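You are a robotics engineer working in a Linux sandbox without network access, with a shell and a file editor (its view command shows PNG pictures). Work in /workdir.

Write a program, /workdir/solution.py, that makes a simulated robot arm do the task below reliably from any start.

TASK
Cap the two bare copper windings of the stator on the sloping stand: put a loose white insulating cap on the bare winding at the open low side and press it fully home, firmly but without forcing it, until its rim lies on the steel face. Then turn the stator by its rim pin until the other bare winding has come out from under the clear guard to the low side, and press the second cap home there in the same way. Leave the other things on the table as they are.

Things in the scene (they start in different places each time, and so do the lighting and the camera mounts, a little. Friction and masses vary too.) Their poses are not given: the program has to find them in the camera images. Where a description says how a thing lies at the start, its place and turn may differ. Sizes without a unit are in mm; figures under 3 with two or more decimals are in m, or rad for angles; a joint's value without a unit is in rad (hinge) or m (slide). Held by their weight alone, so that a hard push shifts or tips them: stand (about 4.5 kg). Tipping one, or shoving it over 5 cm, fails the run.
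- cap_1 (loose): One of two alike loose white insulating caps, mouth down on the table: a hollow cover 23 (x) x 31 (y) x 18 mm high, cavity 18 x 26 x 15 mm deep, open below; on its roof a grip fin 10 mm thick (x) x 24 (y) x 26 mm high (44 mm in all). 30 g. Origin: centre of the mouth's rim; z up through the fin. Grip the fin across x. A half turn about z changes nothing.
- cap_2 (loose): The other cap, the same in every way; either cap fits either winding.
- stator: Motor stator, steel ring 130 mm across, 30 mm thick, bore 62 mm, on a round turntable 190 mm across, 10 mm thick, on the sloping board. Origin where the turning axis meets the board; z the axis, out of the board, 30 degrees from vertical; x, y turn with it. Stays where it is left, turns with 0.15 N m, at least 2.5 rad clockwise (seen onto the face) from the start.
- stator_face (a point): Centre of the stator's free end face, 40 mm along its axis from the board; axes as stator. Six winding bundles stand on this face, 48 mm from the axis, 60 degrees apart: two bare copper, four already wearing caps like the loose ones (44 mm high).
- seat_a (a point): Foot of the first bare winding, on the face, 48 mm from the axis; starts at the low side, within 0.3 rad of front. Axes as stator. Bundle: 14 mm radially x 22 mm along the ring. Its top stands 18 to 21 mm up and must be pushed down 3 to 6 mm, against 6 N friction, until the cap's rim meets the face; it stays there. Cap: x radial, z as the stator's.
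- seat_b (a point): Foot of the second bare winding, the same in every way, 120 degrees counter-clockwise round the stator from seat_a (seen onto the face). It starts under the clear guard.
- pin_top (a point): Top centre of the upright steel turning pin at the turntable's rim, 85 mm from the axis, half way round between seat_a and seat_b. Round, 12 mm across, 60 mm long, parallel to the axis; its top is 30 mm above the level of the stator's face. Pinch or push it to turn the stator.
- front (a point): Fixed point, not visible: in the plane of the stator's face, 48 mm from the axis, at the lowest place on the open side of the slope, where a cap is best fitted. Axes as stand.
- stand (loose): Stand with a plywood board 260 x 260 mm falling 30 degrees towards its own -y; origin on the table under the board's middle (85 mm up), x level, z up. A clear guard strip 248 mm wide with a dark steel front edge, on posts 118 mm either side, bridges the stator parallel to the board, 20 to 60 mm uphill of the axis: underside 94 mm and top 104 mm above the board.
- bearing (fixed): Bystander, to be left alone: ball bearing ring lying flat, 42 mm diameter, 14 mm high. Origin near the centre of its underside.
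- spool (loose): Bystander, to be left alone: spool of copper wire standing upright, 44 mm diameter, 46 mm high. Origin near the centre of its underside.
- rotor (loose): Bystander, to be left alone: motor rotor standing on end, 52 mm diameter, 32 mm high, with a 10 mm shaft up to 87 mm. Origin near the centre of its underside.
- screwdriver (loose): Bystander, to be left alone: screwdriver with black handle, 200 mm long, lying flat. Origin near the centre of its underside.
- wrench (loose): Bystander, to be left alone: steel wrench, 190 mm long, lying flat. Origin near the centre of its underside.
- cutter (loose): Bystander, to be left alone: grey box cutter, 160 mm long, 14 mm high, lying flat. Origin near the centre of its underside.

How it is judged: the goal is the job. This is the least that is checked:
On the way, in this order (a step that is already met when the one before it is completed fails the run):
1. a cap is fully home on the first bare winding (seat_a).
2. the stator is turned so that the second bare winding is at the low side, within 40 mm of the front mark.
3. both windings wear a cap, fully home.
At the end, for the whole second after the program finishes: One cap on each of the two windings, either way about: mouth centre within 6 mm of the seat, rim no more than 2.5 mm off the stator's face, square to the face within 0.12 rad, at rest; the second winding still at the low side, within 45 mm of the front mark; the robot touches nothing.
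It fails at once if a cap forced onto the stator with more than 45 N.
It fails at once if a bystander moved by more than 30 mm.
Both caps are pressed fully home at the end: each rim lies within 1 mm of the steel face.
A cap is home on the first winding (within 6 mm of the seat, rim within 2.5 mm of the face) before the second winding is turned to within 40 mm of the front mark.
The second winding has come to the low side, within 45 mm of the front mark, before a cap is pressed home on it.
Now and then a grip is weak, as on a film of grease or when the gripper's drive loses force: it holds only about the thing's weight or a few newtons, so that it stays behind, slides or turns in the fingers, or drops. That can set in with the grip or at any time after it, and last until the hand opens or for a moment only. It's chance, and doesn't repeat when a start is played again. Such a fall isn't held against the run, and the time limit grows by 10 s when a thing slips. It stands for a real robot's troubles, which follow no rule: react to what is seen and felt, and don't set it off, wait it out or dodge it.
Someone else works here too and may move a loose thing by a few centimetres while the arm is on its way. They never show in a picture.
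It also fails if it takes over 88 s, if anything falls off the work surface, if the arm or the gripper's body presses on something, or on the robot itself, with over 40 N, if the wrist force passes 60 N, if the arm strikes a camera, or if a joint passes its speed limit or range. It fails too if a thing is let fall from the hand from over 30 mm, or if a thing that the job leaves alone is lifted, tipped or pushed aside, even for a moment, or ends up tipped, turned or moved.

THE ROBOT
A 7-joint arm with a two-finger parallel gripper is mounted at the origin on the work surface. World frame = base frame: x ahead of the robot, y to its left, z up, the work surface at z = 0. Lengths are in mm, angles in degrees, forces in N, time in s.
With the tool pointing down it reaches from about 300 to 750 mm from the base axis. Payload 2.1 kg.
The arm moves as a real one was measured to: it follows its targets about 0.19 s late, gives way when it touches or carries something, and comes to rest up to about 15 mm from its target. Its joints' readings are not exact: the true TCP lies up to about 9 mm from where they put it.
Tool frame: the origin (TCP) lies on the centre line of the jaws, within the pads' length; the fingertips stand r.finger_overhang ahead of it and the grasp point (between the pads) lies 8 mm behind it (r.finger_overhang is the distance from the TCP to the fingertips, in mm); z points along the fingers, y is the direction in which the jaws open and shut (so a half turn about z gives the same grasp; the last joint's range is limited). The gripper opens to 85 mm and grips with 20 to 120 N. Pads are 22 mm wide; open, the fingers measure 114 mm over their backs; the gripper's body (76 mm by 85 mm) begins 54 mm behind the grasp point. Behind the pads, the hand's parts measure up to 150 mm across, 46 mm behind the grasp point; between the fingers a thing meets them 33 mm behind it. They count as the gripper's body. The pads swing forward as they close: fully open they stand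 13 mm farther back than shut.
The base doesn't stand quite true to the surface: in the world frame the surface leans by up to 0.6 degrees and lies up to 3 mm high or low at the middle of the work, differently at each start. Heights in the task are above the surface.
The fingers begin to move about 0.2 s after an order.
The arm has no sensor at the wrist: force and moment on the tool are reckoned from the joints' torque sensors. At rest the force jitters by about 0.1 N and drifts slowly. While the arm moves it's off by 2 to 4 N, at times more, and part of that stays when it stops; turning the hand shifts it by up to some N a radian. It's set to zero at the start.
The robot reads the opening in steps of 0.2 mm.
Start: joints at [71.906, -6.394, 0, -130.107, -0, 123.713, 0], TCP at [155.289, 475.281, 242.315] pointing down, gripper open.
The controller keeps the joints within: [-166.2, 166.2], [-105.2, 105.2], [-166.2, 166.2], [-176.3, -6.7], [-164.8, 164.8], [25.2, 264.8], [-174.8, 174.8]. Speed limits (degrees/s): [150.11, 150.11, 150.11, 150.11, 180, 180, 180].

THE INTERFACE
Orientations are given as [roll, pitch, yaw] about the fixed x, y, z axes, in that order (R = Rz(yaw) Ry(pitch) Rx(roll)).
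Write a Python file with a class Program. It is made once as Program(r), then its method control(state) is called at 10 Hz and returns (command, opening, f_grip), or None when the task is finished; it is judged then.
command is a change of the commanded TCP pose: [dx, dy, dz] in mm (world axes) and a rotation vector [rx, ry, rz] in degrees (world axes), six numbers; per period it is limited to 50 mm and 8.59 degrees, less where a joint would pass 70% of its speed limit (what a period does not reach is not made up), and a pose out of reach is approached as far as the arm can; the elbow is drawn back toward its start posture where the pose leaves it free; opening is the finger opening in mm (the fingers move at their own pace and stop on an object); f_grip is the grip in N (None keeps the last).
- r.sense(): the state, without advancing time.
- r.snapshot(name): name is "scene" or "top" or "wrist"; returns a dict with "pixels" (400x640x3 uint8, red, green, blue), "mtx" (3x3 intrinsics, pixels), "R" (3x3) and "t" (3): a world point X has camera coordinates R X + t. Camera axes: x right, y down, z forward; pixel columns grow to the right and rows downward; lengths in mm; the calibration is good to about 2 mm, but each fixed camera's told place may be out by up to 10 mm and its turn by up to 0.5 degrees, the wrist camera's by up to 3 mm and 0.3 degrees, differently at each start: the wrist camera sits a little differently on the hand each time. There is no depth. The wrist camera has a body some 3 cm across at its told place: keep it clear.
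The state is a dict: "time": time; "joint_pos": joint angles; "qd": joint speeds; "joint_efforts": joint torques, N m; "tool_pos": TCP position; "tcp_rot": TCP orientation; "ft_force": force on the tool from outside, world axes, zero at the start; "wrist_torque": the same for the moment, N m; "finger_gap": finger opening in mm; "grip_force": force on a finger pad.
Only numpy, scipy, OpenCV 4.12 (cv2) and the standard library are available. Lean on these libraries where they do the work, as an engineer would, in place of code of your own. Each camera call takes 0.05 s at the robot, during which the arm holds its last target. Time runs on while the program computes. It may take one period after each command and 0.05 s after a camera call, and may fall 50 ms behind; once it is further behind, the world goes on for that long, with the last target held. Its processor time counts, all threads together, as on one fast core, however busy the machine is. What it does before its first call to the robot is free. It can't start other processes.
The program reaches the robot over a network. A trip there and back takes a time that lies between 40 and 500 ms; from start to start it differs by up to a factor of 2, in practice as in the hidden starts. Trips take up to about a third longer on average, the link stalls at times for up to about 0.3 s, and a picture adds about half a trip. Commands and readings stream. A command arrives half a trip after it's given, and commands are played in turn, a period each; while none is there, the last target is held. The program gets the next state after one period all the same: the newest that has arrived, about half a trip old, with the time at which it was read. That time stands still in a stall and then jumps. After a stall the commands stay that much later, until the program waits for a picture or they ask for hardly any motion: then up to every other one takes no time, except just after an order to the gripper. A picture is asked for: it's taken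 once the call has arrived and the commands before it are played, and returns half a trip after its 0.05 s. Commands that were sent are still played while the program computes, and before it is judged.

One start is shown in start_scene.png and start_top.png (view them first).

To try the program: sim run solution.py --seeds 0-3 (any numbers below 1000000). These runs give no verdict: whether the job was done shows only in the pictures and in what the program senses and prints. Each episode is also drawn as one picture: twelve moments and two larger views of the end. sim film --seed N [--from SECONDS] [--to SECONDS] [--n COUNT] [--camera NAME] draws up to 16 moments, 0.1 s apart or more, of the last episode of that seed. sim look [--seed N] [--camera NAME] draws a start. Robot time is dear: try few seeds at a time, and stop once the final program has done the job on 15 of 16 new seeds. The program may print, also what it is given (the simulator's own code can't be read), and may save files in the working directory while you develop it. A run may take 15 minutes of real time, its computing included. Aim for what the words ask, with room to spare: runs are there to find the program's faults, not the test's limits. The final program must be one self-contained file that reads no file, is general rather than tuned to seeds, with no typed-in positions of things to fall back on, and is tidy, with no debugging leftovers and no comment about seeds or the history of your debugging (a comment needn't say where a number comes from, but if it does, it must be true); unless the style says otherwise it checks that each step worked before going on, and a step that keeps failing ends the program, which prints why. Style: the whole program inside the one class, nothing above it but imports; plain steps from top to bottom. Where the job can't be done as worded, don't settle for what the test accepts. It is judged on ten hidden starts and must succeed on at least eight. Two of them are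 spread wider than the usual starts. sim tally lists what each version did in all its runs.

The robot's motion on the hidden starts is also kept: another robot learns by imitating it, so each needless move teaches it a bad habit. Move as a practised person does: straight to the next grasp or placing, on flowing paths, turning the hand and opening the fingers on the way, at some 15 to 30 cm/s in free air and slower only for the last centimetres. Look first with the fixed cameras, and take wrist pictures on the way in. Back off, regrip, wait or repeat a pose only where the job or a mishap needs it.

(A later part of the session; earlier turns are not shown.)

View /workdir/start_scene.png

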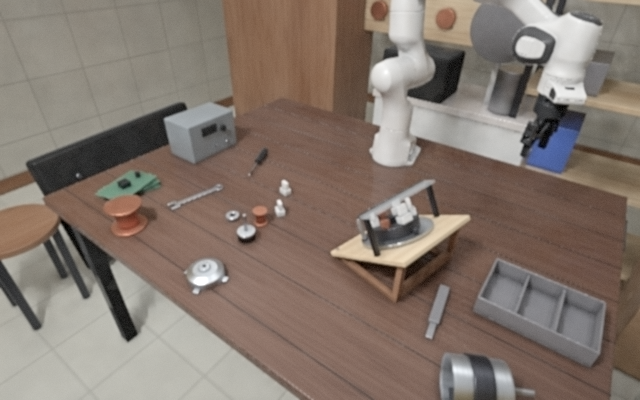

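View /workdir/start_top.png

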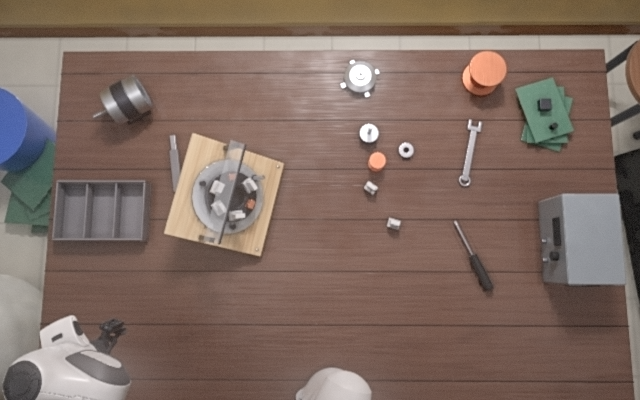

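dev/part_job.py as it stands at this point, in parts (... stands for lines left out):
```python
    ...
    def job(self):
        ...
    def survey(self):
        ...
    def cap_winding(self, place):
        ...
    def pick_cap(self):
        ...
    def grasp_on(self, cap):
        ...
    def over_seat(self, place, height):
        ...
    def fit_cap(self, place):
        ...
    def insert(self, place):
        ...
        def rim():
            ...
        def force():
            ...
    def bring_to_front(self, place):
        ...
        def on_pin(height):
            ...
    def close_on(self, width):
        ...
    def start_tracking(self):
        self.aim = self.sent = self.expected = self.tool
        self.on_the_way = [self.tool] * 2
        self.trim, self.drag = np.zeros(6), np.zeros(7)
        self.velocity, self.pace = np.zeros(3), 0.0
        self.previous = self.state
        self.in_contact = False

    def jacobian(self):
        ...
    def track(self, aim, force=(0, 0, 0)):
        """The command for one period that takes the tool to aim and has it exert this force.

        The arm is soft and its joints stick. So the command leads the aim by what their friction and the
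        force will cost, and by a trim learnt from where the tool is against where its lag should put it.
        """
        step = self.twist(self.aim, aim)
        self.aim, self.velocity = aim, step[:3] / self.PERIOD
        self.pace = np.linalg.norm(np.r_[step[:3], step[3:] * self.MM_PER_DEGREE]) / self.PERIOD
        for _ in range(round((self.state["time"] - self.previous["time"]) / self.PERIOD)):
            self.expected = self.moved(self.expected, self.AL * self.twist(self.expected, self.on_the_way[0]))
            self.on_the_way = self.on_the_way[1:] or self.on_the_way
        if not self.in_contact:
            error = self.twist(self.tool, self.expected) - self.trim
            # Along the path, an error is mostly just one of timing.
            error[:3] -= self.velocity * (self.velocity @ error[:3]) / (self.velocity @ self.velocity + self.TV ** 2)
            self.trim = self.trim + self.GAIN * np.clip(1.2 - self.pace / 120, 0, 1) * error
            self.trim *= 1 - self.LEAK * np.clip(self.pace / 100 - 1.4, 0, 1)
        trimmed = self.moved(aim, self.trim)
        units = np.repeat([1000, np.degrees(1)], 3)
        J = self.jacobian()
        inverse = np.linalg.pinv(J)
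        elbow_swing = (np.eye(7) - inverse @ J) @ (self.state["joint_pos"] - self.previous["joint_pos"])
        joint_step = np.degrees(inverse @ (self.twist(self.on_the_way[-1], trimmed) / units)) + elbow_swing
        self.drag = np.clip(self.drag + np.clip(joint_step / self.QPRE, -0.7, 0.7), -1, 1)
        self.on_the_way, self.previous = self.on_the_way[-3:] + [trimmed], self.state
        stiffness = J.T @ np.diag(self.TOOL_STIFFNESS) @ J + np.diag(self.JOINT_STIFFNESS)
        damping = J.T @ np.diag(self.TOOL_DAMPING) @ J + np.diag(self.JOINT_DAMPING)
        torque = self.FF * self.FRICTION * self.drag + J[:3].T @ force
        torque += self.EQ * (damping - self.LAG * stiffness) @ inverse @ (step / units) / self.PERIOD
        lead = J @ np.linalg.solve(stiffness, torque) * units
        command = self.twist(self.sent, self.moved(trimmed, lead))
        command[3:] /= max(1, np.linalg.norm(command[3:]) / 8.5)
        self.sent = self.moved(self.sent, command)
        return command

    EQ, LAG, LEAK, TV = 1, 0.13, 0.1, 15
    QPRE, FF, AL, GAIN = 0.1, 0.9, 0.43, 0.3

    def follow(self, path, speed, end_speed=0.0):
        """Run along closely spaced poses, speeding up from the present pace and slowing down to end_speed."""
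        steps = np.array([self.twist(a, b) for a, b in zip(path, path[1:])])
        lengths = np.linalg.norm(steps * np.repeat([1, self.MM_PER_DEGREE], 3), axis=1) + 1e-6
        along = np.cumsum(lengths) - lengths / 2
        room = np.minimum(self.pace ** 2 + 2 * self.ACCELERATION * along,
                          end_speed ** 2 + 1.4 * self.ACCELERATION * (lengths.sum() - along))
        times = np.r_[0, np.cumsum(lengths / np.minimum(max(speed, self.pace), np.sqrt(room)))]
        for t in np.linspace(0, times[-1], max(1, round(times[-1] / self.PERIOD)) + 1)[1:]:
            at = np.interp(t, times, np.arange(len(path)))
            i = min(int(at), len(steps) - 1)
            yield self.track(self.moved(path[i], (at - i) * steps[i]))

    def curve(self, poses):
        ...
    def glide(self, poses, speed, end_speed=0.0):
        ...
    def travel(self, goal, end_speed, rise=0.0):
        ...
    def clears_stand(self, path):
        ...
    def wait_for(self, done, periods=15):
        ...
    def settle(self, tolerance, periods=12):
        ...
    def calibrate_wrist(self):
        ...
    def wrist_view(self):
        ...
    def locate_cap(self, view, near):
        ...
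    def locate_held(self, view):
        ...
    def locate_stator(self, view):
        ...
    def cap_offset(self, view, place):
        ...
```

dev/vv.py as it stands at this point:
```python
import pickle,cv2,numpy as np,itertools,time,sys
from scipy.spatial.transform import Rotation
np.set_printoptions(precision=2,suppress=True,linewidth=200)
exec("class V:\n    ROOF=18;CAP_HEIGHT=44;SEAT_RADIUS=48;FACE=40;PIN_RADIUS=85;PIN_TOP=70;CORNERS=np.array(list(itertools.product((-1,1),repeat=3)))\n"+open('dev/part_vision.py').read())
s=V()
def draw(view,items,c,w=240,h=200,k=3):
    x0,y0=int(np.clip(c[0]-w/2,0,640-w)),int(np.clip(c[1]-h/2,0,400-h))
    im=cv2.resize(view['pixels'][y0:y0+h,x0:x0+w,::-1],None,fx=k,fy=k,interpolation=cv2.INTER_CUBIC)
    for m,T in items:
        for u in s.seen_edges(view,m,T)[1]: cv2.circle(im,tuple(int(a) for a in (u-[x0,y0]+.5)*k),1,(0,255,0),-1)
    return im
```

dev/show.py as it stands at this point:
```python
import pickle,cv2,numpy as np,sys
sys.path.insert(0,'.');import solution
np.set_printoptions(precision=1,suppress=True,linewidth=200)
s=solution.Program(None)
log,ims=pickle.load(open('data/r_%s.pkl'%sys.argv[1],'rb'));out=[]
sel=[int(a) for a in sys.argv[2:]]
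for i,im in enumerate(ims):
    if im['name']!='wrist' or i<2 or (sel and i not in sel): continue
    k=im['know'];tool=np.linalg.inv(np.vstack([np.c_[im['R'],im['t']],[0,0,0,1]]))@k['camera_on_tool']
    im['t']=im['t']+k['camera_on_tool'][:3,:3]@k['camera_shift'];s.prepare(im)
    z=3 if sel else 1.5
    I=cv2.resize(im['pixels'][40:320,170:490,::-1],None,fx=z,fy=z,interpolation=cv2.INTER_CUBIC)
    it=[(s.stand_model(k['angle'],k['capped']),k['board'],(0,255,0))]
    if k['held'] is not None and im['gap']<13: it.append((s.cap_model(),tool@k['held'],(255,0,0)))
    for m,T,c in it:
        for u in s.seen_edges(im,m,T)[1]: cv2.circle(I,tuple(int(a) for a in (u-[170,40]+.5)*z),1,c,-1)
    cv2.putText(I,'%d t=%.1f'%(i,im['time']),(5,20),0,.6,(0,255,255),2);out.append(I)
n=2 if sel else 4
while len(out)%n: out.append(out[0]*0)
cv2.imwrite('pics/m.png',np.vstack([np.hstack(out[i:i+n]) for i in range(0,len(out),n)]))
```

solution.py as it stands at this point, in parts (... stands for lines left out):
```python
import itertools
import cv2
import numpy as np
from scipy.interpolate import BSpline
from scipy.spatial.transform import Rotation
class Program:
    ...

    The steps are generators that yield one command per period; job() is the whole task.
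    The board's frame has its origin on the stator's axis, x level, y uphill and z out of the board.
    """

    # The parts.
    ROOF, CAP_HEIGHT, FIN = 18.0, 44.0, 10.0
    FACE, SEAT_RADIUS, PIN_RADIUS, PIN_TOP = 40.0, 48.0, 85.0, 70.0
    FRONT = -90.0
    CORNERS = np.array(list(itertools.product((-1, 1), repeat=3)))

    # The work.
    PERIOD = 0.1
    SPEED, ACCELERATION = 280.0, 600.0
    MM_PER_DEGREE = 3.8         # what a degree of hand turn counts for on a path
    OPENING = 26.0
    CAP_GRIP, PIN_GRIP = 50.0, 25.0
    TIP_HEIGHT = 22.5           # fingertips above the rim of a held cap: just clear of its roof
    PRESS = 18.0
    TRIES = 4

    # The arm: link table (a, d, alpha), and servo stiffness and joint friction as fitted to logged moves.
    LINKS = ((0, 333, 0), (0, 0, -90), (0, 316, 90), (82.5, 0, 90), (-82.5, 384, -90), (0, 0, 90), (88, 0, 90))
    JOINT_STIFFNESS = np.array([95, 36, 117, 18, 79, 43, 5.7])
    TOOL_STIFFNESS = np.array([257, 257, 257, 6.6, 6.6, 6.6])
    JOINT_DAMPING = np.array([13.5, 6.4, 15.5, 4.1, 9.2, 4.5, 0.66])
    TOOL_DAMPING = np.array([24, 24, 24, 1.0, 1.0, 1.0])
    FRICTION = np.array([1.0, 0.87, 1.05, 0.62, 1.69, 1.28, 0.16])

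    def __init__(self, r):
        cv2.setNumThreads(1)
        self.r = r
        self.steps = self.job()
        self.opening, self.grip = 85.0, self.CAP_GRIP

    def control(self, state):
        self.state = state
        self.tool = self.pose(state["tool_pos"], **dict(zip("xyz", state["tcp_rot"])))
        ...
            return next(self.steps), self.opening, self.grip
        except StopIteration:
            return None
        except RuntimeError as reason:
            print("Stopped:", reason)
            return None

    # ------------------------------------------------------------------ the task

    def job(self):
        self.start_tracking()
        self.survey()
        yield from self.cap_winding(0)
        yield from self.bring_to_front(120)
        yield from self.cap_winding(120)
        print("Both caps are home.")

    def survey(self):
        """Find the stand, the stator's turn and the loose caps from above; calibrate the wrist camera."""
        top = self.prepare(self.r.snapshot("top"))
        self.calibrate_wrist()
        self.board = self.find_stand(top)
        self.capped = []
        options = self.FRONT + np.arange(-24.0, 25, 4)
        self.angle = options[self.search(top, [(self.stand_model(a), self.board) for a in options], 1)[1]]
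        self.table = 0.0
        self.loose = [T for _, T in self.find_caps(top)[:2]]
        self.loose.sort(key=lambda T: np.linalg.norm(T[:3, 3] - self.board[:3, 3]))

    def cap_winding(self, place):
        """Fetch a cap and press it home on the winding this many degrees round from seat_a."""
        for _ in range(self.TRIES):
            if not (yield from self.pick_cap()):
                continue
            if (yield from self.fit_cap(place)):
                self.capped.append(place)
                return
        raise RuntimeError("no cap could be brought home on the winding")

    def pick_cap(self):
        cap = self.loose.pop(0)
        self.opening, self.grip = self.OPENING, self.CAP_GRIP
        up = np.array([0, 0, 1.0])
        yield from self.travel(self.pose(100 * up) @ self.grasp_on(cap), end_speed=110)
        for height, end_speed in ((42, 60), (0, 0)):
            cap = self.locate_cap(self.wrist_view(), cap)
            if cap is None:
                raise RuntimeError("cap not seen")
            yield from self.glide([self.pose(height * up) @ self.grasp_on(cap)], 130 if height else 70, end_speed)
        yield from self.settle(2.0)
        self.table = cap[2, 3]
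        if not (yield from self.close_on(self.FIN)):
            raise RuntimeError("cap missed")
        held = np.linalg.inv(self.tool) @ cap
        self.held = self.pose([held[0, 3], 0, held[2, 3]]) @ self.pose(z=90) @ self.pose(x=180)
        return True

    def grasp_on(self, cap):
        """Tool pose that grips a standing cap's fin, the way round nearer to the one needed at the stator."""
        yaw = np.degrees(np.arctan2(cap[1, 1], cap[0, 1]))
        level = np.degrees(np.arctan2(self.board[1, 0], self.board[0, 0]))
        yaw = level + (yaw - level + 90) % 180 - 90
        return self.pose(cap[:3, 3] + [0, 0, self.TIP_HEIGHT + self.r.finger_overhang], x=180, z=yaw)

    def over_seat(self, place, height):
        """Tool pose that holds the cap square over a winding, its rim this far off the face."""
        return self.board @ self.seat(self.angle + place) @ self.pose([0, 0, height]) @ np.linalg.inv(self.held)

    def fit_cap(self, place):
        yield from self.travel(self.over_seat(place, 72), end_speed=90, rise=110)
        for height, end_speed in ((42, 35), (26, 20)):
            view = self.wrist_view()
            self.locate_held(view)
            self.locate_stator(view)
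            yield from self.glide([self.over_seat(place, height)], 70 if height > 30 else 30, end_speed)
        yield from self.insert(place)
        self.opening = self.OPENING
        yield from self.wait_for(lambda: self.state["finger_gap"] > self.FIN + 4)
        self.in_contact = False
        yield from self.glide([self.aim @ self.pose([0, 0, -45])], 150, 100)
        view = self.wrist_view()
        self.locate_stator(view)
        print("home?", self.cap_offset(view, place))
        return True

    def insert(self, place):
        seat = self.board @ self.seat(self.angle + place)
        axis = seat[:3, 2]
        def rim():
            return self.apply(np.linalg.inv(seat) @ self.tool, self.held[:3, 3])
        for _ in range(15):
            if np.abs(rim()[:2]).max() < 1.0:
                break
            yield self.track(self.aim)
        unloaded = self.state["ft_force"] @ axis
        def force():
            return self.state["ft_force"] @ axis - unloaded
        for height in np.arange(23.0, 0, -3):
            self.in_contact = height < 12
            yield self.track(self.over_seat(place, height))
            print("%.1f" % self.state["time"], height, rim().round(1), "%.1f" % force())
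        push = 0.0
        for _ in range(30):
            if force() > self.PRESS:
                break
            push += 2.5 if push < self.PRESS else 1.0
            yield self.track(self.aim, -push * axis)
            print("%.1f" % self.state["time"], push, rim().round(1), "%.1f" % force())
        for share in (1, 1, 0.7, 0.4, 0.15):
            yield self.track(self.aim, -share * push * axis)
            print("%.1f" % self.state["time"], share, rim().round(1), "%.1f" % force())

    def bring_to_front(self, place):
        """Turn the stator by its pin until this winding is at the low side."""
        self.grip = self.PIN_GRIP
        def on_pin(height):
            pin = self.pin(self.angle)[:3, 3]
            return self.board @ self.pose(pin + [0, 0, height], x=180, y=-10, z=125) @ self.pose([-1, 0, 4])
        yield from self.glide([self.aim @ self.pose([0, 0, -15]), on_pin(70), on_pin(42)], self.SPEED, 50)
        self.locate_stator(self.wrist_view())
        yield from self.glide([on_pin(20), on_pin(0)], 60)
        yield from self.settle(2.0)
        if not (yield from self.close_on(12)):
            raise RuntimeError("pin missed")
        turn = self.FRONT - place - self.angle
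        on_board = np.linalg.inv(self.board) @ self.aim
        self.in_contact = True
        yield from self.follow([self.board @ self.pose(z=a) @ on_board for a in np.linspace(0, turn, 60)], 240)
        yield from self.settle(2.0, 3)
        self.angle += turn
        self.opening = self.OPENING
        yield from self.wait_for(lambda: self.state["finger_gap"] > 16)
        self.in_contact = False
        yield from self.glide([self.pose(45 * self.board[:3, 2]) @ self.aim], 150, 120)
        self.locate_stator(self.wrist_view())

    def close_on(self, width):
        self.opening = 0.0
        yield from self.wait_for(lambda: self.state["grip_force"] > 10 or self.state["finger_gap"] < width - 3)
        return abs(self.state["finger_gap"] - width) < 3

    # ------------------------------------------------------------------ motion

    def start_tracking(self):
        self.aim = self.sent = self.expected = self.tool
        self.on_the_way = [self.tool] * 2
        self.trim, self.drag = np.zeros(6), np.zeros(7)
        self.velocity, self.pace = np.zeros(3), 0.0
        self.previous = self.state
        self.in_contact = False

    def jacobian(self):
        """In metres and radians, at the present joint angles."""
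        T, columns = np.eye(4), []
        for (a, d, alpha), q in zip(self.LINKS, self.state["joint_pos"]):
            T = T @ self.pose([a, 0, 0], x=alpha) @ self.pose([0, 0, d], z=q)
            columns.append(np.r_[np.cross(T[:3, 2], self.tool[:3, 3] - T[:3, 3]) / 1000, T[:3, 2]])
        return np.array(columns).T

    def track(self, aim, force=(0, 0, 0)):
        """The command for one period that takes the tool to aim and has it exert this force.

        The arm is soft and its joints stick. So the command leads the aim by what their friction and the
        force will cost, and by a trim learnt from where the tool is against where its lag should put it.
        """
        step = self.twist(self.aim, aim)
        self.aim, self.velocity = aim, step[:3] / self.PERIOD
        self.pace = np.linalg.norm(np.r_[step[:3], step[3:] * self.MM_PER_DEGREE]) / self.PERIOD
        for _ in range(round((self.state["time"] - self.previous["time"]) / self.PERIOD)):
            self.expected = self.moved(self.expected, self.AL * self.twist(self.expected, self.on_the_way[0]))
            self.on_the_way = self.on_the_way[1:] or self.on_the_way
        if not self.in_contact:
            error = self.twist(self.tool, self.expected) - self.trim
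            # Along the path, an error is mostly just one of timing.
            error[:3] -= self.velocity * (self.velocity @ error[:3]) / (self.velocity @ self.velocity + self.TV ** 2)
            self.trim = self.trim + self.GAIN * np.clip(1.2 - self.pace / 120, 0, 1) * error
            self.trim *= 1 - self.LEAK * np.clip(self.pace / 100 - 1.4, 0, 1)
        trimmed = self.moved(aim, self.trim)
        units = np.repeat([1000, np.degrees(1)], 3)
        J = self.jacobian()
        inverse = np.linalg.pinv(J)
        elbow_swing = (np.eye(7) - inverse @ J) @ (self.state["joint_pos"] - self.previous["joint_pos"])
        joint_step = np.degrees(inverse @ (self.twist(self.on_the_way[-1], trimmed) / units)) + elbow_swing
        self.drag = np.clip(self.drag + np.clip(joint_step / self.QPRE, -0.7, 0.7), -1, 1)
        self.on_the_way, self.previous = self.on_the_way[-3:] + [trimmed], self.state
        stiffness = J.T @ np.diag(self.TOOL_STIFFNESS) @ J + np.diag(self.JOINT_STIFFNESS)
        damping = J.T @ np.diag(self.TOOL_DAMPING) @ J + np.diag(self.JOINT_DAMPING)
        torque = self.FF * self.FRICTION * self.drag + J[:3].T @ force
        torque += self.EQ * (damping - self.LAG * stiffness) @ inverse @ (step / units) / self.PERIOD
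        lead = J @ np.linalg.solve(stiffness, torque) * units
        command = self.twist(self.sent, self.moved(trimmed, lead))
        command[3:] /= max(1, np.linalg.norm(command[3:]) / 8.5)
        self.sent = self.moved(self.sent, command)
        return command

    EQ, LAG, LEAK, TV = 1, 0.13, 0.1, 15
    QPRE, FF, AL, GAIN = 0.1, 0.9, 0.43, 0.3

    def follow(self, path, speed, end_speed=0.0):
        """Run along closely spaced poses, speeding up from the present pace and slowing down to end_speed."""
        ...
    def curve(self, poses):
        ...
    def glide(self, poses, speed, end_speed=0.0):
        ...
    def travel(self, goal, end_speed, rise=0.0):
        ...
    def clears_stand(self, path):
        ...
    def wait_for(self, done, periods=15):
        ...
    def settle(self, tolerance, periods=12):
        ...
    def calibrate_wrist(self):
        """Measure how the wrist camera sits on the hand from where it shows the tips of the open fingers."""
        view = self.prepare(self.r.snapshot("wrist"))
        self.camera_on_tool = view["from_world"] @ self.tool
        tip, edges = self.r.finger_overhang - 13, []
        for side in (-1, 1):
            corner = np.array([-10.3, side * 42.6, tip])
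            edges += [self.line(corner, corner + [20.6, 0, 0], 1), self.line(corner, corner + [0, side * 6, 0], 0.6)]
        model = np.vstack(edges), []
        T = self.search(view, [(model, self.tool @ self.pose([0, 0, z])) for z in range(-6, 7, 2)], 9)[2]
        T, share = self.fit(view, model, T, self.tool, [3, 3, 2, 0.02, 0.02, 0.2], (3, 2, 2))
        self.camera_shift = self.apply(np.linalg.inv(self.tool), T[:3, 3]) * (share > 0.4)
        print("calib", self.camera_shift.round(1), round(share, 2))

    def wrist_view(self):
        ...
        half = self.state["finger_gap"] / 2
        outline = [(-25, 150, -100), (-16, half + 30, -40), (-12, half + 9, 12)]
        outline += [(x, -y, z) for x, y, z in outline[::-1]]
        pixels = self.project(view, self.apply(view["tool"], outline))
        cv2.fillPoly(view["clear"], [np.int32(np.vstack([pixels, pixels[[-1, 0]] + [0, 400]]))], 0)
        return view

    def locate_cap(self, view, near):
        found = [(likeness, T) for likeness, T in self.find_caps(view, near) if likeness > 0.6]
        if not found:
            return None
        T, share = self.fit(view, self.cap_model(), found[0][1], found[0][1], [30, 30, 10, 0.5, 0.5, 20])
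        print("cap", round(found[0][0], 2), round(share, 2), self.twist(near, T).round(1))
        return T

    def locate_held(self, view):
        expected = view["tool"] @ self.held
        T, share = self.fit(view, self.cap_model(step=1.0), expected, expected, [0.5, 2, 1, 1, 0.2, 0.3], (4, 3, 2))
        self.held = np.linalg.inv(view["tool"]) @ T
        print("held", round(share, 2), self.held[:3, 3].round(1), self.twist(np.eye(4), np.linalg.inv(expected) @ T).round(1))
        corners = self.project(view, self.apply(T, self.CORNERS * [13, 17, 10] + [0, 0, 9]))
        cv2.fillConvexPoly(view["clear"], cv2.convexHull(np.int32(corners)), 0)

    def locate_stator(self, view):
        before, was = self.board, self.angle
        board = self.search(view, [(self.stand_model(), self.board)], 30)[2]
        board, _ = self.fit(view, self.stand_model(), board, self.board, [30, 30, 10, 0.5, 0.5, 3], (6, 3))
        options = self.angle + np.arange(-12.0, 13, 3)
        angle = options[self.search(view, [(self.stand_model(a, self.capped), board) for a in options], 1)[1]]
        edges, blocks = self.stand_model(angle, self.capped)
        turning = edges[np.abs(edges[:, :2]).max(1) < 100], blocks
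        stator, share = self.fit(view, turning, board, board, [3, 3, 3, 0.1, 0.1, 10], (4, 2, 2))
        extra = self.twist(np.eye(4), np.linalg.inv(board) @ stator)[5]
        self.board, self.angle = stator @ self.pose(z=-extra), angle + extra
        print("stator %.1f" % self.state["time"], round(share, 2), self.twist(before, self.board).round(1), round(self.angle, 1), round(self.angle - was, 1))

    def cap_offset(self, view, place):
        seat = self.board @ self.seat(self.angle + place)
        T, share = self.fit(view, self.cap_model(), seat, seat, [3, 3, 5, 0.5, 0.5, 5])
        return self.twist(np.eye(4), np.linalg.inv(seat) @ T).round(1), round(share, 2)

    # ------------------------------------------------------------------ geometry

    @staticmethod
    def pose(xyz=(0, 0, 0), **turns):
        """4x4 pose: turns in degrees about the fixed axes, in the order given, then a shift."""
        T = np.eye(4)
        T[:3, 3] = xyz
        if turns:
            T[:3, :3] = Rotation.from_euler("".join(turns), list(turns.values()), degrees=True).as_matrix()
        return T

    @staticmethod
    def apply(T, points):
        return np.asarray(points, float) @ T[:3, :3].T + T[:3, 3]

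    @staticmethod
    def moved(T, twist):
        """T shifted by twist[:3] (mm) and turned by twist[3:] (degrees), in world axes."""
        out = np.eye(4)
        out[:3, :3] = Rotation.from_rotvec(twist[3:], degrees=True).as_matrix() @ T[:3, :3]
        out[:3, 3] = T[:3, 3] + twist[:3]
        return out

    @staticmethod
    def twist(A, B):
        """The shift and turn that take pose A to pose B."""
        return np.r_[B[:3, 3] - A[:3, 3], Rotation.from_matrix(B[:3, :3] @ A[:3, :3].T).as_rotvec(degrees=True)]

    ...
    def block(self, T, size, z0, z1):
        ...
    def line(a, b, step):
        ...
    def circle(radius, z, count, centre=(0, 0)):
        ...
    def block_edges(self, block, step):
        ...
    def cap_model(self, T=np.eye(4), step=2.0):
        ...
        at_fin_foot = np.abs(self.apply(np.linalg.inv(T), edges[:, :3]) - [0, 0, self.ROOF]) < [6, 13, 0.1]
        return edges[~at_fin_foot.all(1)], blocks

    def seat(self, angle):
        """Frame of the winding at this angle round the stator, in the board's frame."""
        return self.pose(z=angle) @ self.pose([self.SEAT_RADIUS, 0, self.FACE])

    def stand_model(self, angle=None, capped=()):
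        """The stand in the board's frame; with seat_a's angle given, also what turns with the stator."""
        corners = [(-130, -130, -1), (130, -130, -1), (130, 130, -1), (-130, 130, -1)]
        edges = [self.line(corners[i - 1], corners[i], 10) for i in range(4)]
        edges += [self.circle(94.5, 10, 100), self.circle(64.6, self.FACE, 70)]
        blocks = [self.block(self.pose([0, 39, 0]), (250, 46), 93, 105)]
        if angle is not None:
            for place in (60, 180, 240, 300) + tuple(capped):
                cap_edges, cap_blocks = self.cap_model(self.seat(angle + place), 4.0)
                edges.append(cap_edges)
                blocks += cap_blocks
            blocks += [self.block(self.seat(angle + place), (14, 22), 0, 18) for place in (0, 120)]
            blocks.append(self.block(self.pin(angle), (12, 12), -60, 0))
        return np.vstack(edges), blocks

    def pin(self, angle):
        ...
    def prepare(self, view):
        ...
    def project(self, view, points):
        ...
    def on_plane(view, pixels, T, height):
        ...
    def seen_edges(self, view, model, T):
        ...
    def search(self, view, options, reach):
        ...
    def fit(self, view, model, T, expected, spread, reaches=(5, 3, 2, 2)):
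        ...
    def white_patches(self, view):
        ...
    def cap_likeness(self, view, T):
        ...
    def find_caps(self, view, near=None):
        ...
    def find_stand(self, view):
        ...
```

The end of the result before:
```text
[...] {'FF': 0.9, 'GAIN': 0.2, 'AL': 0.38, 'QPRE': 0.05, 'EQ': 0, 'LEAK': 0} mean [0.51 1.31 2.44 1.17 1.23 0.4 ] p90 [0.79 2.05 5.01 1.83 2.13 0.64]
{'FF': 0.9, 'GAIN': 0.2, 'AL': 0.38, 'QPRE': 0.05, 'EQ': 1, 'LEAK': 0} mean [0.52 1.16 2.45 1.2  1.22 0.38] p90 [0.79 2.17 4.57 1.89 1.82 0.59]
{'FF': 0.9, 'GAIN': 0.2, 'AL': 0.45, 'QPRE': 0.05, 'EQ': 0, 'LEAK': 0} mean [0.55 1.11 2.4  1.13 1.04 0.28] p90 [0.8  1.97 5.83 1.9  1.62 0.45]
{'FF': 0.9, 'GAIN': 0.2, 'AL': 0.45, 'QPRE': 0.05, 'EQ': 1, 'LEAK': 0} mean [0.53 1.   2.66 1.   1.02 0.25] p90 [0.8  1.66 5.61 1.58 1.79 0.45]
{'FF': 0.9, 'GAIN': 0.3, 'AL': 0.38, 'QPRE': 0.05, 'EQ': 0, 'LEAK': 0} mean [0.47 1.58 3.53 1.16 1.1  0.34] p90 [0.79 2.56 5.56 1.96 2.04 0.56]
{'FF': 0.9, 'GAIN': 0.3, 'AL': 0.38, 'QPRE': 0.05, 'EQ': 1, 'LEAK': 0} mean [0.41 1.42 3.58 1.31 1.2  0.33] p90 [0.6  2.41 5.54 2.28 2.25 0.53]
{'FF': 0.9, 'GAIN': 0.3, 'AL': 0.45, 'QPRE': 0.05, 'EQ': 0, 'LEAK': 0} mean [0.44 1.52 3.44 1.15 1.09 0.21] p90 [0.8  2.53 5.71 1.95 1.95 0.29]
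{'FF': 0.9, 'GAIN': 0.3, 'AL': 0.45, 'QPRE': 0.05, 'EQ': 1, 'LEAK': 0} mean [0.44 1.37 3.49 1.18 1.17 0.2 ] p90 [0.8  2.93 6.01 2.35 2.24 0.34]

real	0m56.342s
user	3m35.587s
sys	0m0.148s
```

```bash
cd /workdir; python3 - <<'E'
s=open('dev/part_job.py').read()
a=s.index("        step = self.twist(self.aim, aim)");b=s.index("        trimmed = ")
s=s[:a]+'''        step = self.twist(self.aim, aim)
        self.aim, self.pace = aim, self.length(step) / self.PERIOD
        for _ in range(round((self.state["time"] - self.previous["time"]) / self.PERIOD)):
            self.flow = self.AL * self.twist(self.expected, self.on_the_way[0])
            self.expected = self.moved(self.expected, self.flow)
            self.on_the_way = self.on_the_way[1:] or self.on_the_way
        if not self.in_contact:
            error = self.twist(self.tool, self.expected) - self.trim
            # Along the path, an error is mostly just one of timing.
            shift = self.flow[:3]
            error[:3] -= shift * (shift @ error[:3]) / (shift @ shift + self.TV ** 2)
            self.trim = self.trim + self.GAIN * np.clip(1.3 - self.length(self.flow) / self.VG, 0, 1) * error
'''+s[b:]
s=s.replace("EQ, LAG, LEAK, TV = 1, 0.13, 0.1, 15","EQ, LAG, VG, TV, DEC = 1, 0.13, 12, 1.5, 1.4").replace("0.1, 0.9, 0.43, 0.3","0.05, 0.75, 0.45, 0.2").replace("1.4 * self.ACC","self.DEC * self.ACC")
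s=s.replace("self.velocity, self.pace = np.zeros(3), 0.0","self.flow, self.pace = np.zeros(6), 0.0")
s=s.replace("    def follow(","    def length(self, step):\n        return np.linalg.norm(step * np.repeat([1, self.MM_PER_DEGREE], 3), axis=-1)\n\n    def follow(")
s=s.replace("np.linalg.norm(steps * np.repeat([1, self.MM_PER_DEGREE], 3), axis=1)","self.length(steps)")
open('dev/part_job.py','w').write(s)
E
sh dev/build.sh
time OMP_NUM_THREADS=1 python3 dev/mock.py "[{},dict(VG=25),dict(TV=3),dict(TV=.8),dict(DEC=.6),dict(GAIN=.25),dict(GAIN=.25,VG=25,DEC=.6),dict(EQ=0),dict(AL=.5),dict(LAG=.15),dict(V2=35),dict(V2=18),dict(H2=50)]"
```

```text
{} mean [0.36 1.08 2.43 0.99 0.95 0.22] p90 [0.7  1.63 4.8  1.6  1.4  0.35]
{'VG': 25} mean [0.27 1.14 2.22 1.16 1.1  0.23] p90 [0.39 1.82 3.67 1.89 1.8  0.36]
{'TV': 3} mean [0.33 1.17 2.6  0.97 0.95 0.22] p90 [0.69 2.14 4.62 1.56 1.46 0.35]
{'TV': 0.8} mean [0.39 1.1  2.3  1.01 0.95 0.22] p90 [0.7  1.86 4.85 1.68 1.39 0.35]
{'DEC': 0.6} mean [0.16 1.   2.66 0.94 1.   0.13] p90 [0.2  1.81 4.14 1.69 2.21 0.18]
{'GAIN': 0.25} mean [0.31 1.19 2.46 1.01 0.94 0.19] p90 [0.59 1.96 4.37 1.74 1.45 0.28]
{'GAIN': 0.25, 'VG': 25, 'DEC': 0.6} mean [0.17 0.89 1.81 1.04 1.06 0.13] p90 [0.2  1.61 2.88 1.61 2.11 0.22]
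{'EQ': 0} mean [0.47 1.3  1.9  0.91 0.97 0.24] p90 [0.79 2.15 4.07 1.44 1.32 0.41]
{'AL': 0.5} mean [0.38 1.11 2.42 0.98 0.91 0.2 ] p90 [0.7  1.72 4.9  1.56 1.41 0.32]
{'LAG': 0.15} mean [0.39 1.19 2.44 1.05 0.99 0.21] p90 [0.79 2.07 4.68 1.68 1.45 0.34]
{'V2': 35} mean [0.36 1.08 2.43 1.11 1.05 0.26] p90 [0.7  1.63 4.8  1.89 1.53 0.42]
{'V2': 18} mean [0.36 1.08 2.43 0.91 0.95 0.19] p90 [0.7  1.63 4.8  1.41 1.47 0.27]
{'H2': 50} mean [0.36 1.08 2.43 1.05 0.9  0.17] p90 [0.7  1.63 4.8  1.86 1.41 0.29]

real	0m47.268s
user	2m58.923s
sys	0m0.149s
```

```bash
cd /workdir; cp data/r_4203.pkl data/keep_4203.pkl; python3 - <<'E'
s=open('dev/part_head.py').read()
s=s.replace("    JOINT_DAMPING = np.array([13.5, 6.4, 15.5, 4.1, 9.2, 4.5, 0.66])\n    TOOL_DAMPING = np.array([24, 24, 24, 1.0, 1.0, 1.0])\n","")
s=s.replace("TIP_HEIGHT = 22.5 ","TIP_HEIGHT = 23.5 ").replace("PRESS = 18.0","PRESS = 16.0")
s=s.replace("    def __init__","    class Mishap(Exception):\n        \"\"\"A step went wrong in a way that another try may mend.\"\"\"\n\n    def __init__")
open('dev/part_head.py','w').write(s)

s=open('dev/part_vision.py').read()
a=s.index("    def stand_model");b=s.index("    def pin(")
s=s[:a]+'''    def stand_model(self):
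        """The board and the two discs on it, in the board's frame."""
        corners = [(-130, -130, -1), (130, -130, -1), (130, 130, -1), (-130, 130, -1)]
        edges = [self.line(corners[i - 1], corners[i], 10) for i in range(4)]
        edges += [self.circle(94.5, 10, 100), self.circle(64.6, self.FACE, 70)]
        return np.vstack(edges), [self.block(self.pose([0, 21, 0]), (250, 12), 92, 106)]

    def stator_model(self, angle, eye):
        """All that turns, with seat_a at this angle in the board's frame, for a camera at eye."""
        edges, blocks = self.stand_model()
        edges = [edges[np.abs(edges[:, :2]).max(1) < 100]]
        for place in range(0, 360, 60):
            seat = self.seat(angle + place)
            cap_edges, cap_blocks = self.cap_model(seat, 4.0)
            if place not in (0, 120):
                edges.append(cap_edges)
            bare = place in (0, 120) and place not in self.capped
            blocks += [self.block(seat, (14, 22), 0, 18)] if bare else cap_blocks
        top = self.pin(angle)[:3, 3]
        side = np.cross(self.apply(np.linalg.inv(self.board), eye) - top, [0, 0, 1])
        for foot in (top + 6 * sign * side / np.linalg.norm(side) for sign in (-1, 1)):
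            edges.append(self.line(foot, foot - [0, 0, 52], 3))
        edges.append(self.circle(5.9, self.PIN_TOP, 16, top))
        return np.vstack(edges), blocks + [self.block(self.pin(angle), (8, 8), -60, -1)]

'''+s[b:]
open('dev/part_vision.py','w').write(s)

s=open('dev/part_job.py').read()
m=s[s.index("    # ------------------------------------------------------------------ motion"):]
m=m.replace("""        damping = J.T @ np.diag(self.TOOL_DAMPING) @ J + np.diag(self.JOINT_DAMPING)
        torque = self.FF * self.FRICTION * self.drag + J[:3].T @ force
        torque += self.EQ * (damping - self.LAG * stiffness) @ inverse @ (step / units) / self.PERIOD
        lead = J @ np.linalg.solve(stiffness, torque) * units
""","""        lead = J @ np.linalg.solve(stiffness, 0.75 * self.FRICTION * self.drag + J[:3].T @ force) * units
""")
m=m.replace("    EQ, LAG, VG, TV, DEC = 1, 0.13, 12, 1.5, 1.4\n    QPRE, FF, AL, GAIN = 0.05, 0.75, 0.45, 0.2\n\n","")
for k,v in dict(AL='0.47',GAIN='0.22',VG='18',TV='1.5',QPRE='0.05').items(): m=m.replace('self.'+k,v)
m=m.replace("self.DEC * self.ACC","self.ACC")
m=m.replace("""        step = self.twist(self.aim, aim)
        self.aim, self.pace = aim, self.length(step) / self.PERIOD
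""","""        if self.held is not None and self.state["finger_gap"] < self.FIN / 2:
            raise self.Mishap("the cap slipped out of the fingers")
        self.aim, self.pace = aim, self.length(self.twist(self.aim, aim)) / self.PERIOD
""")
m=m[:m.index("    def locate_cap")]+'''    def locate_cap(self, view, near):
        """The pose of the cap that stands on the table near this one."""
        found = [T for likeness, T in self.find_caps(view, near) if likeness > 0.65]
        if found:
            nearest = min(found, key=lambda T: np.linalg.norm(T[:3, 3] - near[:3, 3]))
            T, share = self.fit(view, self.cap_model(), nearest, nearest, [30, 30, 10, 0.5, 0.5, 20])
            print("cap %.1f" % self.state["time"], round(self.cap_likeness(view, T), 2), round(share, 2), self.twist(near, T).round(1))  #D
            if share > 0.6:
                return T
        raise self.Mishap("no cap stands where one was expected")

    def locate_held(self, view):
        """Measure how the cap sits in the fingers; it may have slid or turned between the pads."""
        model, expected = self.cap_model(step=1.0), view["tool"] @ self.held
        T, share = self.fit(view, model, expected, expected, [0.5, 2, 1, 1, 0.2, 0.3], (4, 3, 2))
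        if share < 0.75:
            pads = view["tool"] @ self.pose([0, self.held[1, 3], 0])
            options = [(model, pads @ self.pose([x, 0, 0], y=tilt) @ self.pose([0, 0, z]) @ self.FIN_IN_HAND)
                       for x in (-6, 0, 6) for z in range(29, 55, 5) for tilt in range(-30, 31, 15)]
            guess = self.search(view, options, 3)[2]
            T, share = max((T, share), self.fit(view, model, guess, guess, [1, 5, 5, 10, 0.2, 0.3], (4, 3, 2, 2)),
                           key=lambda result: result[1])
        print("held", round(share, 2), (np.linalg.inv(view["tool"]) @ T)[:3, 3].round(1), self.twist(np.eye(4), np.linalg.inv(expected) @ T).round(1))  #D
        if share > 0.5:
            self.held = np.linalg.inv(view["tool"]) @ T
        body = self.apply(view["tool"] @ self.held, self.CORNERS * [13, 17, 10] + [0, 0, 9])
        cv2.fillConvexPoly(view["clear"], cv2.convexHull(np.int32(self.project(view, body))), 0)

    def locate_stator(self, view, reach=0):
        """Update the board's frame and the stator's turn; reach (pixels) allows for a stand out of place."""
        before, was = self.board, self.angle  #D
        board = self.search(view, [(self.stand_model(), self.board)], reach)[2] if reach else self.board
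        board, _ = self.fit(view, self.stand_model(), board, self.board, [30, 30, 10, 0.5, 0.5, 3], (6, 3))
        span = 24 if reach else 6
        angles = self.angle + np.arange(-span, span + 1, 3)
        model = self.stator_model(self.angle, view["eye"])
        options = [(model, board @ self.pose(z=a - self.angle)) for a in angles]
        angle = angles[self.search(view, options, 1)[1]]
        stator, share = self.fit(view, self.stator_model(angle, view["eye"]), board, board,
                                 [3, 3, 3, 0.1, 0.1, 10], (4, 2, 2))
        if share < 0.55:
            print("stator poor", share)  #D
            if reach < 60:
                return self.locate_stator(view, 60)
            raise RuntimeError("the stator cannot be made out in the wrist picture")
        extra = self.twist(np.eye(4), np.linalg.inv(board) @ stator)[5]
        self.board, self.angle = stator @ self.pose(z=-extra), angle + extra
        print("stator %.1f" % self.state["time"], round(share, 2), self.twist(before, self.board).round(1), round(self.angle, 1), round(self.angle - was, 1))  #D

    def cap_is_home(self, view, place):
        seat = self.board @ self.seat(self.angle + place)
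        T, share = self.fit(view, self.cap_model(), seat, seat, [3, 3, 5, 0.5, 0.5, 5])
        off = self.twist(np.eye(4), np.linalg.inv(seat) @ T)
        print("home?", off.round(1), round(share, 2))  #D
        return share > 0.55 and np.hypot(*off[:2]) < 5 and off[2] < 2.5

'''
m=m.replace('round(share, 2))\n\n    def wrist','round(share, 2))  #D\n\n    def wrist')
j='''    # ------------------------------------------------------------------ the task

    def job(self):
        self.start_tracking()
        self.survey()
        yield from self.cap_winding(0)
        yield from self.bring_to_front(120)
        yield from self.cap_winding(120)
        print("Both caps are home.")

    def survey(self):
        """Find the stand, the stator's turn and the loose caps from above; calibrate the wrist camera."""
        top = self.prepare(self.r.snapshot("top"))
        self.calibrate_wrist()
        self.board = self.find_stand(top)
        turns = np.arange(-24.0, 25, 4)
        model = self.stator_model(self.FRONT, top["eye"])
        self.angle = self.FRONT + turns[self.search(top, [(model, self.board @ self.pose(z=a)) for a in turns], 1)[1]]
        self.loose = [T for _, T in self.find_caps(top)[:2]]
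        self.loose.sort(key=lambda T: np.linalg.norm(T[:3, 3] - self.board[:3, 3]))

    def cap_winding(self, place):
        """Fetch a cap and press it home on the winding this many degrees round from seat_a."""
        cap = self.loose.pop(0)
        for _ in range(self.TRIES):
            try:
                yield from self.pick_cap(cap)
                yield from self.fit_cap(place)
                return
            except self.Mishap as mishap:
                print(f"At {self.state['time']:.1f} s: {mishap}.")
                self.held, self.in_contact = None, False
                cap = yield from self.find_cap_again(cap)
        raise RuntimeError("no cap could be brought home on the winding")

    def find_cap_again(self, cap):
        self.opening = self.OPENING
        spot = self.grasp_on(cap)
        spot[:2, 3] = (self.tool[:2, 3] + cap[:2, 3]) / 2
        yield from self.travel(self.pose([0, 0, 200]) @ spot, 0, 30)
        yield from self.wait_for(lambda: False, 5)
        view = self.wrist_view()
        found = [T for likeness, T in self.find_caps(view) if likeness > 0.8
                 and all(np.linalg.norm(T[:2, 3] - other[:2, 3]) > 30 for other in self.loose)]
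        if not found:
            raise RuntimeError("cap lost")
        return found[0]

    def pick_cap(self, cap):
        """Come down on the cap's fin, looking twice on the way in, and grip it."""
        self.opening, self.grip = self.OPENING, self.CAP_GRIP
        yield from self.travel(self.grasp_on(cap, 100), end_speed=110)
        cap = self.locate_cap(self.wrist_view(), cap)
        for _ in range(self.TRIES):
            yield from self.glide([self.grasp_on(cap, 65), self.grasp_on(cap, 42)], 130, 60)
            before, cap = cap, self.locate_cap(self.wrist_view(), cap)
            if self.length(self.twist(before, cap)) < 15:
                break
        yield from self.glide([self.grasp_on(cap, 25), self.grasp_on(cap)], 70)
        yield from self.settle(3.0)
        self.table = cap[2, 3]
        if not (yield from self.close_on(self.FIN)):
            raise self.Mishap("the fingers did not close on the cap's fin")
        along, _, ahead = self.apply(np.linalg.inv(self.tool), cap[:3, 3])
        self.held = self.pose([along, 0, ahead]) @ self.FIN_IN_HAND

    def grasp_on(self, cap, above=0.0):
        """Tool pose on a standing cap's fin, the way round that is nearer to the one needed at the stator."""
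        yaw = np.degrees(np.arctan2(cap[1, 1], cap[0, 1]))
        level = np.degrees(np.arctan2(self.board[1, 0], self.board[0, 0]))
        height = self.TIP_HEIGHT + self.r.finger_overhang + above
        return self.pose(cap[:3, 3] + [0, 0, height], x=180, z=level + (yaw - level + 90) % 180 - 90)

    def fit_cap(self, place):
        """Carry the held cap to the winding, press it home, let go and look at the result."""
        yield from self.travel(self.over_seat(place, 72), end_speed=90, rise=110)
        self.locate_cap_and_seat(reach=30)
        for _ in range(self.TRIES):
            yield from self.glide([self.over_seat(place, 55), self.over_seat(place, 42)], 70, 30)
            before = self.over_seat(place, 42)
            self.locate_cap_and_seat()
            if self.length(self.twist(before, self.over_seat(place, 42))) > 12:
                continue
            if (yield from self.press_home(place)):
                break
            print(f"At {self.state['time']:.1f} s: the cap caught on the winding.")
            yield from self.glide([self.aim @ self.pose([0, 0, -30])], 70)
        else:
            raise RuntimeError("the cap does not go over the winding")
        self.held = None
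        yield from self.let_go(self.FIN, self.board[:3, 2])
        self.capped.append(place)
        view = self.wrist_view()
        self.locate_stator(view)
        if not self.cap_is_home(view, place):
            print("NOT HOME")

    def locate_cap_and_seat(self, reach=0):
        view = self.wrist_view()
        self.locate_held(view)
        self.locate_stator(view, reach)

    def over_seat(self, place, height):
        """Tool pose that holds the cap square over a winding, its rim this far off the face."""
        return self.board @ self.seat(self.angle + place) @ self.pose([0, 0, height]) @ np.linalg.inv(self.held)

    def press_home(self, place):
        """Lower the cap over the winding, press and ease off again. True if its rim came down to the face."""
        seat = self.board @ self.seat(self.angle + place)
        axis = seat[:3, 2]

        def rim():
            return self.apply(np.linalg.inv(seat) @ self.tool, self.held[:3, 3])

        def force():
            return self.state["ft_force"] @ axis - unloaded

        yield from self.glide([self.over_seat(place, 36), self.over_seat(place, 26)], 30, 25)
        yield from self.wait_for(lambda: np.abs(rim()[:2]).max() < 1.8, 10)
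        unloaded = self.state["ft_force"] @ axis
        tr = []  #D
        for height in np.arange(23.5, 0, -2.5):
            self.in_contact = height < 10 or force() > 4
            yield self.track(self.over_seat(place, height))
            tr.append([*rim(), force()])  #D
        push = 0.0
        while force() < self.PRESS and push < 1.6 * self.PRESS:
            push += 2.5 if push < self.PRESS - 2 else 0.7
            yield self.track(self.aim, -push * axis)
            tr.append([*rim(), force()])  #D
        for _ in range(2):
            yield self.track(self.aim, -push * axis)
        tr = np.array(tr)  #D
        print("press %.1f" % self.state["time"], "cross", tr[np.abs(tr[:, 2] - 19).argmin()].round(1), "F>8mm %.1f" % tr[tr[:, 2] > 8, 3].max(), "end", rim().round(1), "F %.1f push %.1f" % (force(), push))  #D
        firm = force() > 0.75 * self.PRESS
        if rim()[2] > 3:
            self.locate_held(self.wrist_view())
        home = firm and rim()[2] < 3
        for share in (0.7, 0.4, 0.15):
            yield self.track(self.aim, -share * push * axis)
        self.in_contact = home
        return home

    def bring_to_front(self, place):
        """Pinch the pin and take it round until this winding is at the low side."""
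        self.grip = self.PIN_GRIP
        for _ in range(self.TRIES):
            # The hand turns with the pin, so it is wound the other way first, as far as the guard and
            # the last joint allow. It leans away from the guard.
            heading = np.degrees(np.arctan2(*(self.board[:3, :3].T @ self.tool[:3, 0])[1::-1]))
            heading = min(125, self.angle + 240, heading + self.state["joint_pos"][6] + 160)
            yield from self.glide([self.aim @ self.pose([0, 0, -15]), self.on_pin(heading, 70),
                                   self.on_pin(heading, 42)], self.SPEED, 50)
            self.locate_stator(self.wrist_view())
            yield from self.glide([self.on_pin(heading, 22), self.on_pin(heading, 0)], 60)
            yield from self.settle(3.0)
            if (yield from self.close_on(self.PIN)):
                turn = self.FRONT - place - self.angle
                on_board = np.linalg.inv(self.board) @ self.aim
                yield from self.follow([self.board @ self.pose(z=a) @ on_board for a in np.linspace(0, turn, 60)], 240)
                yield from self.settle(3.0, 3)
                self.angle += turn
            yield from self.let_go(self.PIN, self.board[:3, 2])
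            self.locate_stator(self.wrist_view())
            if abs(self.angle + place - self.FRONT) < 15:
                return
            print(f"At {self.state['time']:.1f} s: the stator did not come round.")
        raise RuntimeError("the stator could not be turned")

    def on_pin(self, heading, above):
        """Tool pose that pinches the top of the pin, its x axis at this heading in the board's frame."""
        top = self.pin(self.angle)[:3, 3] + [0, 0, above]
        return self.board @ self.pose(top, x=180, y=-10, z=heading) @ self.pose([-1, 0, 15 - self.r.finger_overhang])

    def close_on(self, width):
        """Close the fingers; true if they stop on something this wide."""
        self.opening = 0.0
        yield from self.wait_for(lambda: self.state["grip_force"] > 10 or self.state["finger_gap"] < width - 3, 10)
        return abs(self.state["finger_gap"] - width) < 3

    def let_go(self, width, way_out):
        self.opening = self.OPENING
        yield from self.wait_for(lambda: self.state["finger_gap"] > width + 3)
        self.in_contact = False
        yield from self.glide([self.pose(50 * way_out) @ self.aim], 150, 110)

'''
j=j.replace("                turn = self.FRONT","                self.in_contact = True\n                turn = self.FRONT")
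open('dev/part_job.py','w').write(j+m)
s=open('dev/part_head.py').read()
s=s.replace("PIN_TOP = 40.0, 48.0, 85.0, 70.0","PIN_TOP, PIN = 40.0, 48.0, 85.0, 70.0, 12.0")
s=s.replace("    TRIES = 4","    TRIES = 4\n    FIN_IN_HAND = np.array([[0, 1, 0, 0], [1, 0, 0, 0], [0, 0, -1, 0], [0, 0, 0, 1.0]])")
s=s.replace("85.0, self.CAP_GRIP\n","85.0, self.CAP_GRIP\n        self.held = None        # pose of the held cap in the tool frame\n        self.capped = []        # the windings done so far, as degrees round from seat_a\n        self.table = 0.0        # height of the table as the arm reckons it\n")
open('dev/part_head.py','w').write(s)
E
cat > dev/build.sh <<'E'
cd /workdir; cat dev/part_head.py dev/part_job.py dev/part_vision.py > dev/full.py; grep -v '#D$' dev/full.py > solution.py; cat dev/full.py dev/wrap.py > dev/run.py
E
sed -i "s/s.stand_model(k\['angle'\],k\['capped'\])/s.stator_model(k['angle'],im['eye'])/; s/    z=3 if/    s.board=k['board'];s.capped=k['capped']\n    z=3 if/" dev/show.py
sh dev/build.sh; sim run dev/run.py --seeds 12-14
```

```text
seed 12: ran (25.7 s, 0.28 s of it while the program computed)
  peaks (forces smoothed over 0.04 s; joint_speed as a share of its limit): {'wrist_N': 21.72, 'joint_speed': 0.28}
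  printed:
    calib [ 0.3 -0.2 -4. ] 0.93
    cap 3.6 0.94 0.66 [  2.6 -20.6   7.9  -0.3  -0.4  -2.2]
    cap 4.2 0.96 0.85 [-0.4  0.6 -2.4  0.3  0.2  0.2]
    held 0.86 [ 1.1  0.2 31.8] [ 0.2  1.3  0.3 -1.1 -0.   0. ]
    stator 7.8 0.77 [  3.  -17.5  -5.4  -1.   -0.3  -0.1] -97.4 0.6
    held 0.95 [ 0.9  0.1 32.1] [-0.1 -0.2 -0.3 -0.7 -0.  -0. ]
    stator 8.3 0.8 [-0.3  0.7  0.7 -0.1 -0.1 -0. ] -97.3 0.1
    press 10.7 cross [ 1.  -0.6 17.9  0.8] F>8mm 5.3 end [ 0.7 -0.2  3.7] F 20.0 push 15.0
    held 0.79 [ 0.9  0.3 31.9] [ 0.2 -0.1  0.2 -0.   0.   0. ]
    At 11.1 s: the cap caught on the winding.
    held 0.94 [ 0.8  0.3 31.9] [-0.  -0.1 -0.  -0.2 -0.   0. ]
    stator 12.1 0.8 [ 0.   0.5  0.1 -0.  -0.   0. ] -97.0 0.3
    press 15.0 cross [ 0.6 -1.1 20.2  1.5] F>8mm 1.5 end [ 1.3 -0.2  4.2] F 20.7 push 12.5
    held 0.84 [ 0.7  0.3 31.6] [ 0.1 -0.1  0.3  0.  -0.   0. ]
    At 15.5 s: the cap caught on the winding.
    held 0.92 [ 0.7  0.3 31.6] [-0.1  0.  -0.1  0.  -0.   0. ]
    stator 16.5 0.8 [ 0.1 -0.   0.3  0.  -0.  -0. ] -96.6 0.4
    press 19.6 cross [ 1.4 -1.2 17.5  1.7] F>8mm 1.7 end [ 1.2 -0.7  4. ] F 22.6 push 15.0
    held 0.79 [ 0.6  0.4 31.4] [ 0.1 -0.2  0.3 -0.1  0.   0. ]
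    At 20.0 s: the cap caught on the winding.
    held 0.89 [ 0.6  0.3 31.4] [-0.1  0.1 -0.1  0.1 -0.   0. ]
    stator 21.0 0.8 [-0.   0.1 -0.1 -0.   0.   0. ] -96.3 0.3
    press 23.3 cross [ 1.2 -4.2 19.9 -1.6] F>8mm 0.2 end [ 1.2 -1.   4.3] F 20.9 push 15.0
    held 0.78 [ 0.6  0.3 31.2] [ 0.  -0.1  0.2  0.1 -0.   0. ]
    At 23.8 s: the cap caught on the winding.
    Stopped: the cap does not go over the winding
    tag 34131
seed 13: ran (32.59 s, 0.17 s of it while the program computed)
  peaks (forces smoothed over 0.04 s; joint_speed as a share of its limit): {'wrist_N': 19.02, 'joint_speed': 0.46}; upsets: ['cap_1 was moved 32 mm at 2.8 s']
  printed:
    calib [ 1.4 -1.9 -3.2] 0.97
    cap 3.5 0.95 0.79 [-27.3 -47.    2.9  -0.4  -0.4  -6.8]
    cap 4.3 0.89 0.86 [-1.1  0.7 -3.7  0.3  0.6  0.6]
    held 0.99 [-1.  -0.2 33.1] [-0.2  0.7 -0.1 -1.  -0.   0. ]
    stator 8.1 0.84 [ -9.8 -17.4  -3.4  -0.3   0.4   0.3] -105.1 0.9
    held 0.94 [-1.  -0.2 33.2] [-0.  -0.  -0.1 -0.7 -0.   0. ]
    stator 8.6 0.83 [-0.3  0.6  0.5  0.  -0.   0.1] -105.2 -0.1
    press 11.1 cross [ 0.9 -0.3 20.2  1.6] F>8mm 2.0 end [ 1.  -0.3  1.1] F 17.0 push 12.5
    stator 12.2 0.85 [-0.   0.5  0.1 -0.1 -0.1  0. ] -105.0 0.2
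    home? [2.  1.6 0.5 0.2 0.  0.2] 0.84
    stator 14.6 0.87 [ 0.  -3.1 -3.2 -0.2  0.3 -0. ] -104.7 0.2
    stator 19.7 0.88 [-1.2  3.2  3.8  0.2 -0.   0. ] -203.8 6.2
    cap 22.1 0.98 0.94 [-11.1 -15.3   0.7  -0.3   0.    1.8]
    cap 22.9 0.98 0.87 [-0.4  0.4 -1.7 -0.1 -0.2 -0.3]
    held 0.88 [-1.4 -0.1 34. ] [-0.1 -0.5 -0.1  0.5  0.  -0. ]
    stator 26.8 0.82 [ 0.9 -1.6 -0.7  0.1 -0.2 -0.1] -204.1 -0.3
    held 0.88 [-1.4 -0.  34. ] [ 0.1  0.  -0.  -0.  -0.   0. ]
    stator 27.5 0.83 [-0.1  0.2  0.3 -0.  -0.1 -0. ] -203.8 0.3
    press 30.0 cross [-1.1  1.6 18.7 -0.5] F>8mm 0.7 end [ 0.3 -0.3  0.1] F 17.8 push 16.4
    stator 31.1 0.84 [ 0.   0.2  0.2 -0.1  0.  -0. ] -203.7 0.1
    home? [1.9 0.5 0.8 0.1 0.1 0.1] 0.88
    Both caps are home.
    tag 49329
seed 14: ran (20.94 s, 0.17 s of it while the program computed)
  peaks (forces smoothed over 0.04 s; joint_speed as a share of its limit): {'wrist_N': 22.05, 'joint_speed': 0.29}
  printed:
    calib [ 2.3 -1.2 -2.8] 0.95
    cap 3.6 0.8 0.71 [ -2.4 -19.    4.1  -0.3  -0.2   3.6]
    cap 4.2 0.84 0.83 [-0.5  0.3 -1.2  0.1  0.   0.2]
    held 0.87 [ 0.9  0.1 31.3] [ 0.1  1.3 -0.3  0.3 -0.   0. ]
    stator 7.4 0.8 [  3.6 -18.5  -7.1  -1.1  -0.   -0.2] -89.1 0.9
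    held 0.8 [-1.8  0.2 29.4] [  0.2  -2.7   1.9 -15.1  -0.   -0. ]
    stator 7.9 0.83 [-0.3  0.4  0.7 -0.1 -0.1  0. ] -89.0 0.1
    held 0.73 [-1.7  0.  29.8] [-0.2  0.2 -0.3  0.  -0.  -0. ]
    stator 8.9 0.72 [-0.1  0.8  0.5  0.  -0.   0. ] -89.1 -0.1
    press 12.2 cross [-0.4 -2.2 19.3  0.7] F>8mm 5.7 end [ 0.3 -0.2  7. ] F 20.5 push 15.0
    held 0.54 [-16.    0.1  22. ] [  0.1 -15.8   3.9 -15.1   0.   -0. ]
    At 12.7 s: the cap caught on the winding.
    held 0.81 [ 0.5 -0.1 30.1] [-0.2 18.4  1.1 30.1  0.   0. ]
    stator 14.3 0.67 [-0.4  0.4  0.1 -0.   0.  -0. ] -85.0 4.0
    held 0.76 [ 0.5  0.  30.3] [ 0.1 -0.  -0.2  0.1 -0.   0. ]
    stator 16.1 0.86 [ 0.5 -1.2 -0.3 -0.  -0.  -0. ] -84.9 0.1
    press 18.6 cross [ 1.2 -1.1 19.6 -0.3] F>8mm 0.9 end [ 0.7 -0.6  3.8] F 20.6 push 15.0
    held 0.76 [ 0.5  0.5 30.1] [ 0.5 -0.   0.2  0.   0.   0.1]
    At 19.0 s: the cap caught on the winding.
    Stopped: the cap does not go over the winding
    tag 42854
seed 12 drawn, picture: /workdir/pics/film_25_12.png
seed 13 drawn, picture: /workdir/pics/film_25_13.png
seed 14 drawn, picture: /workdir/pics/film_25_14.png
3 run
```

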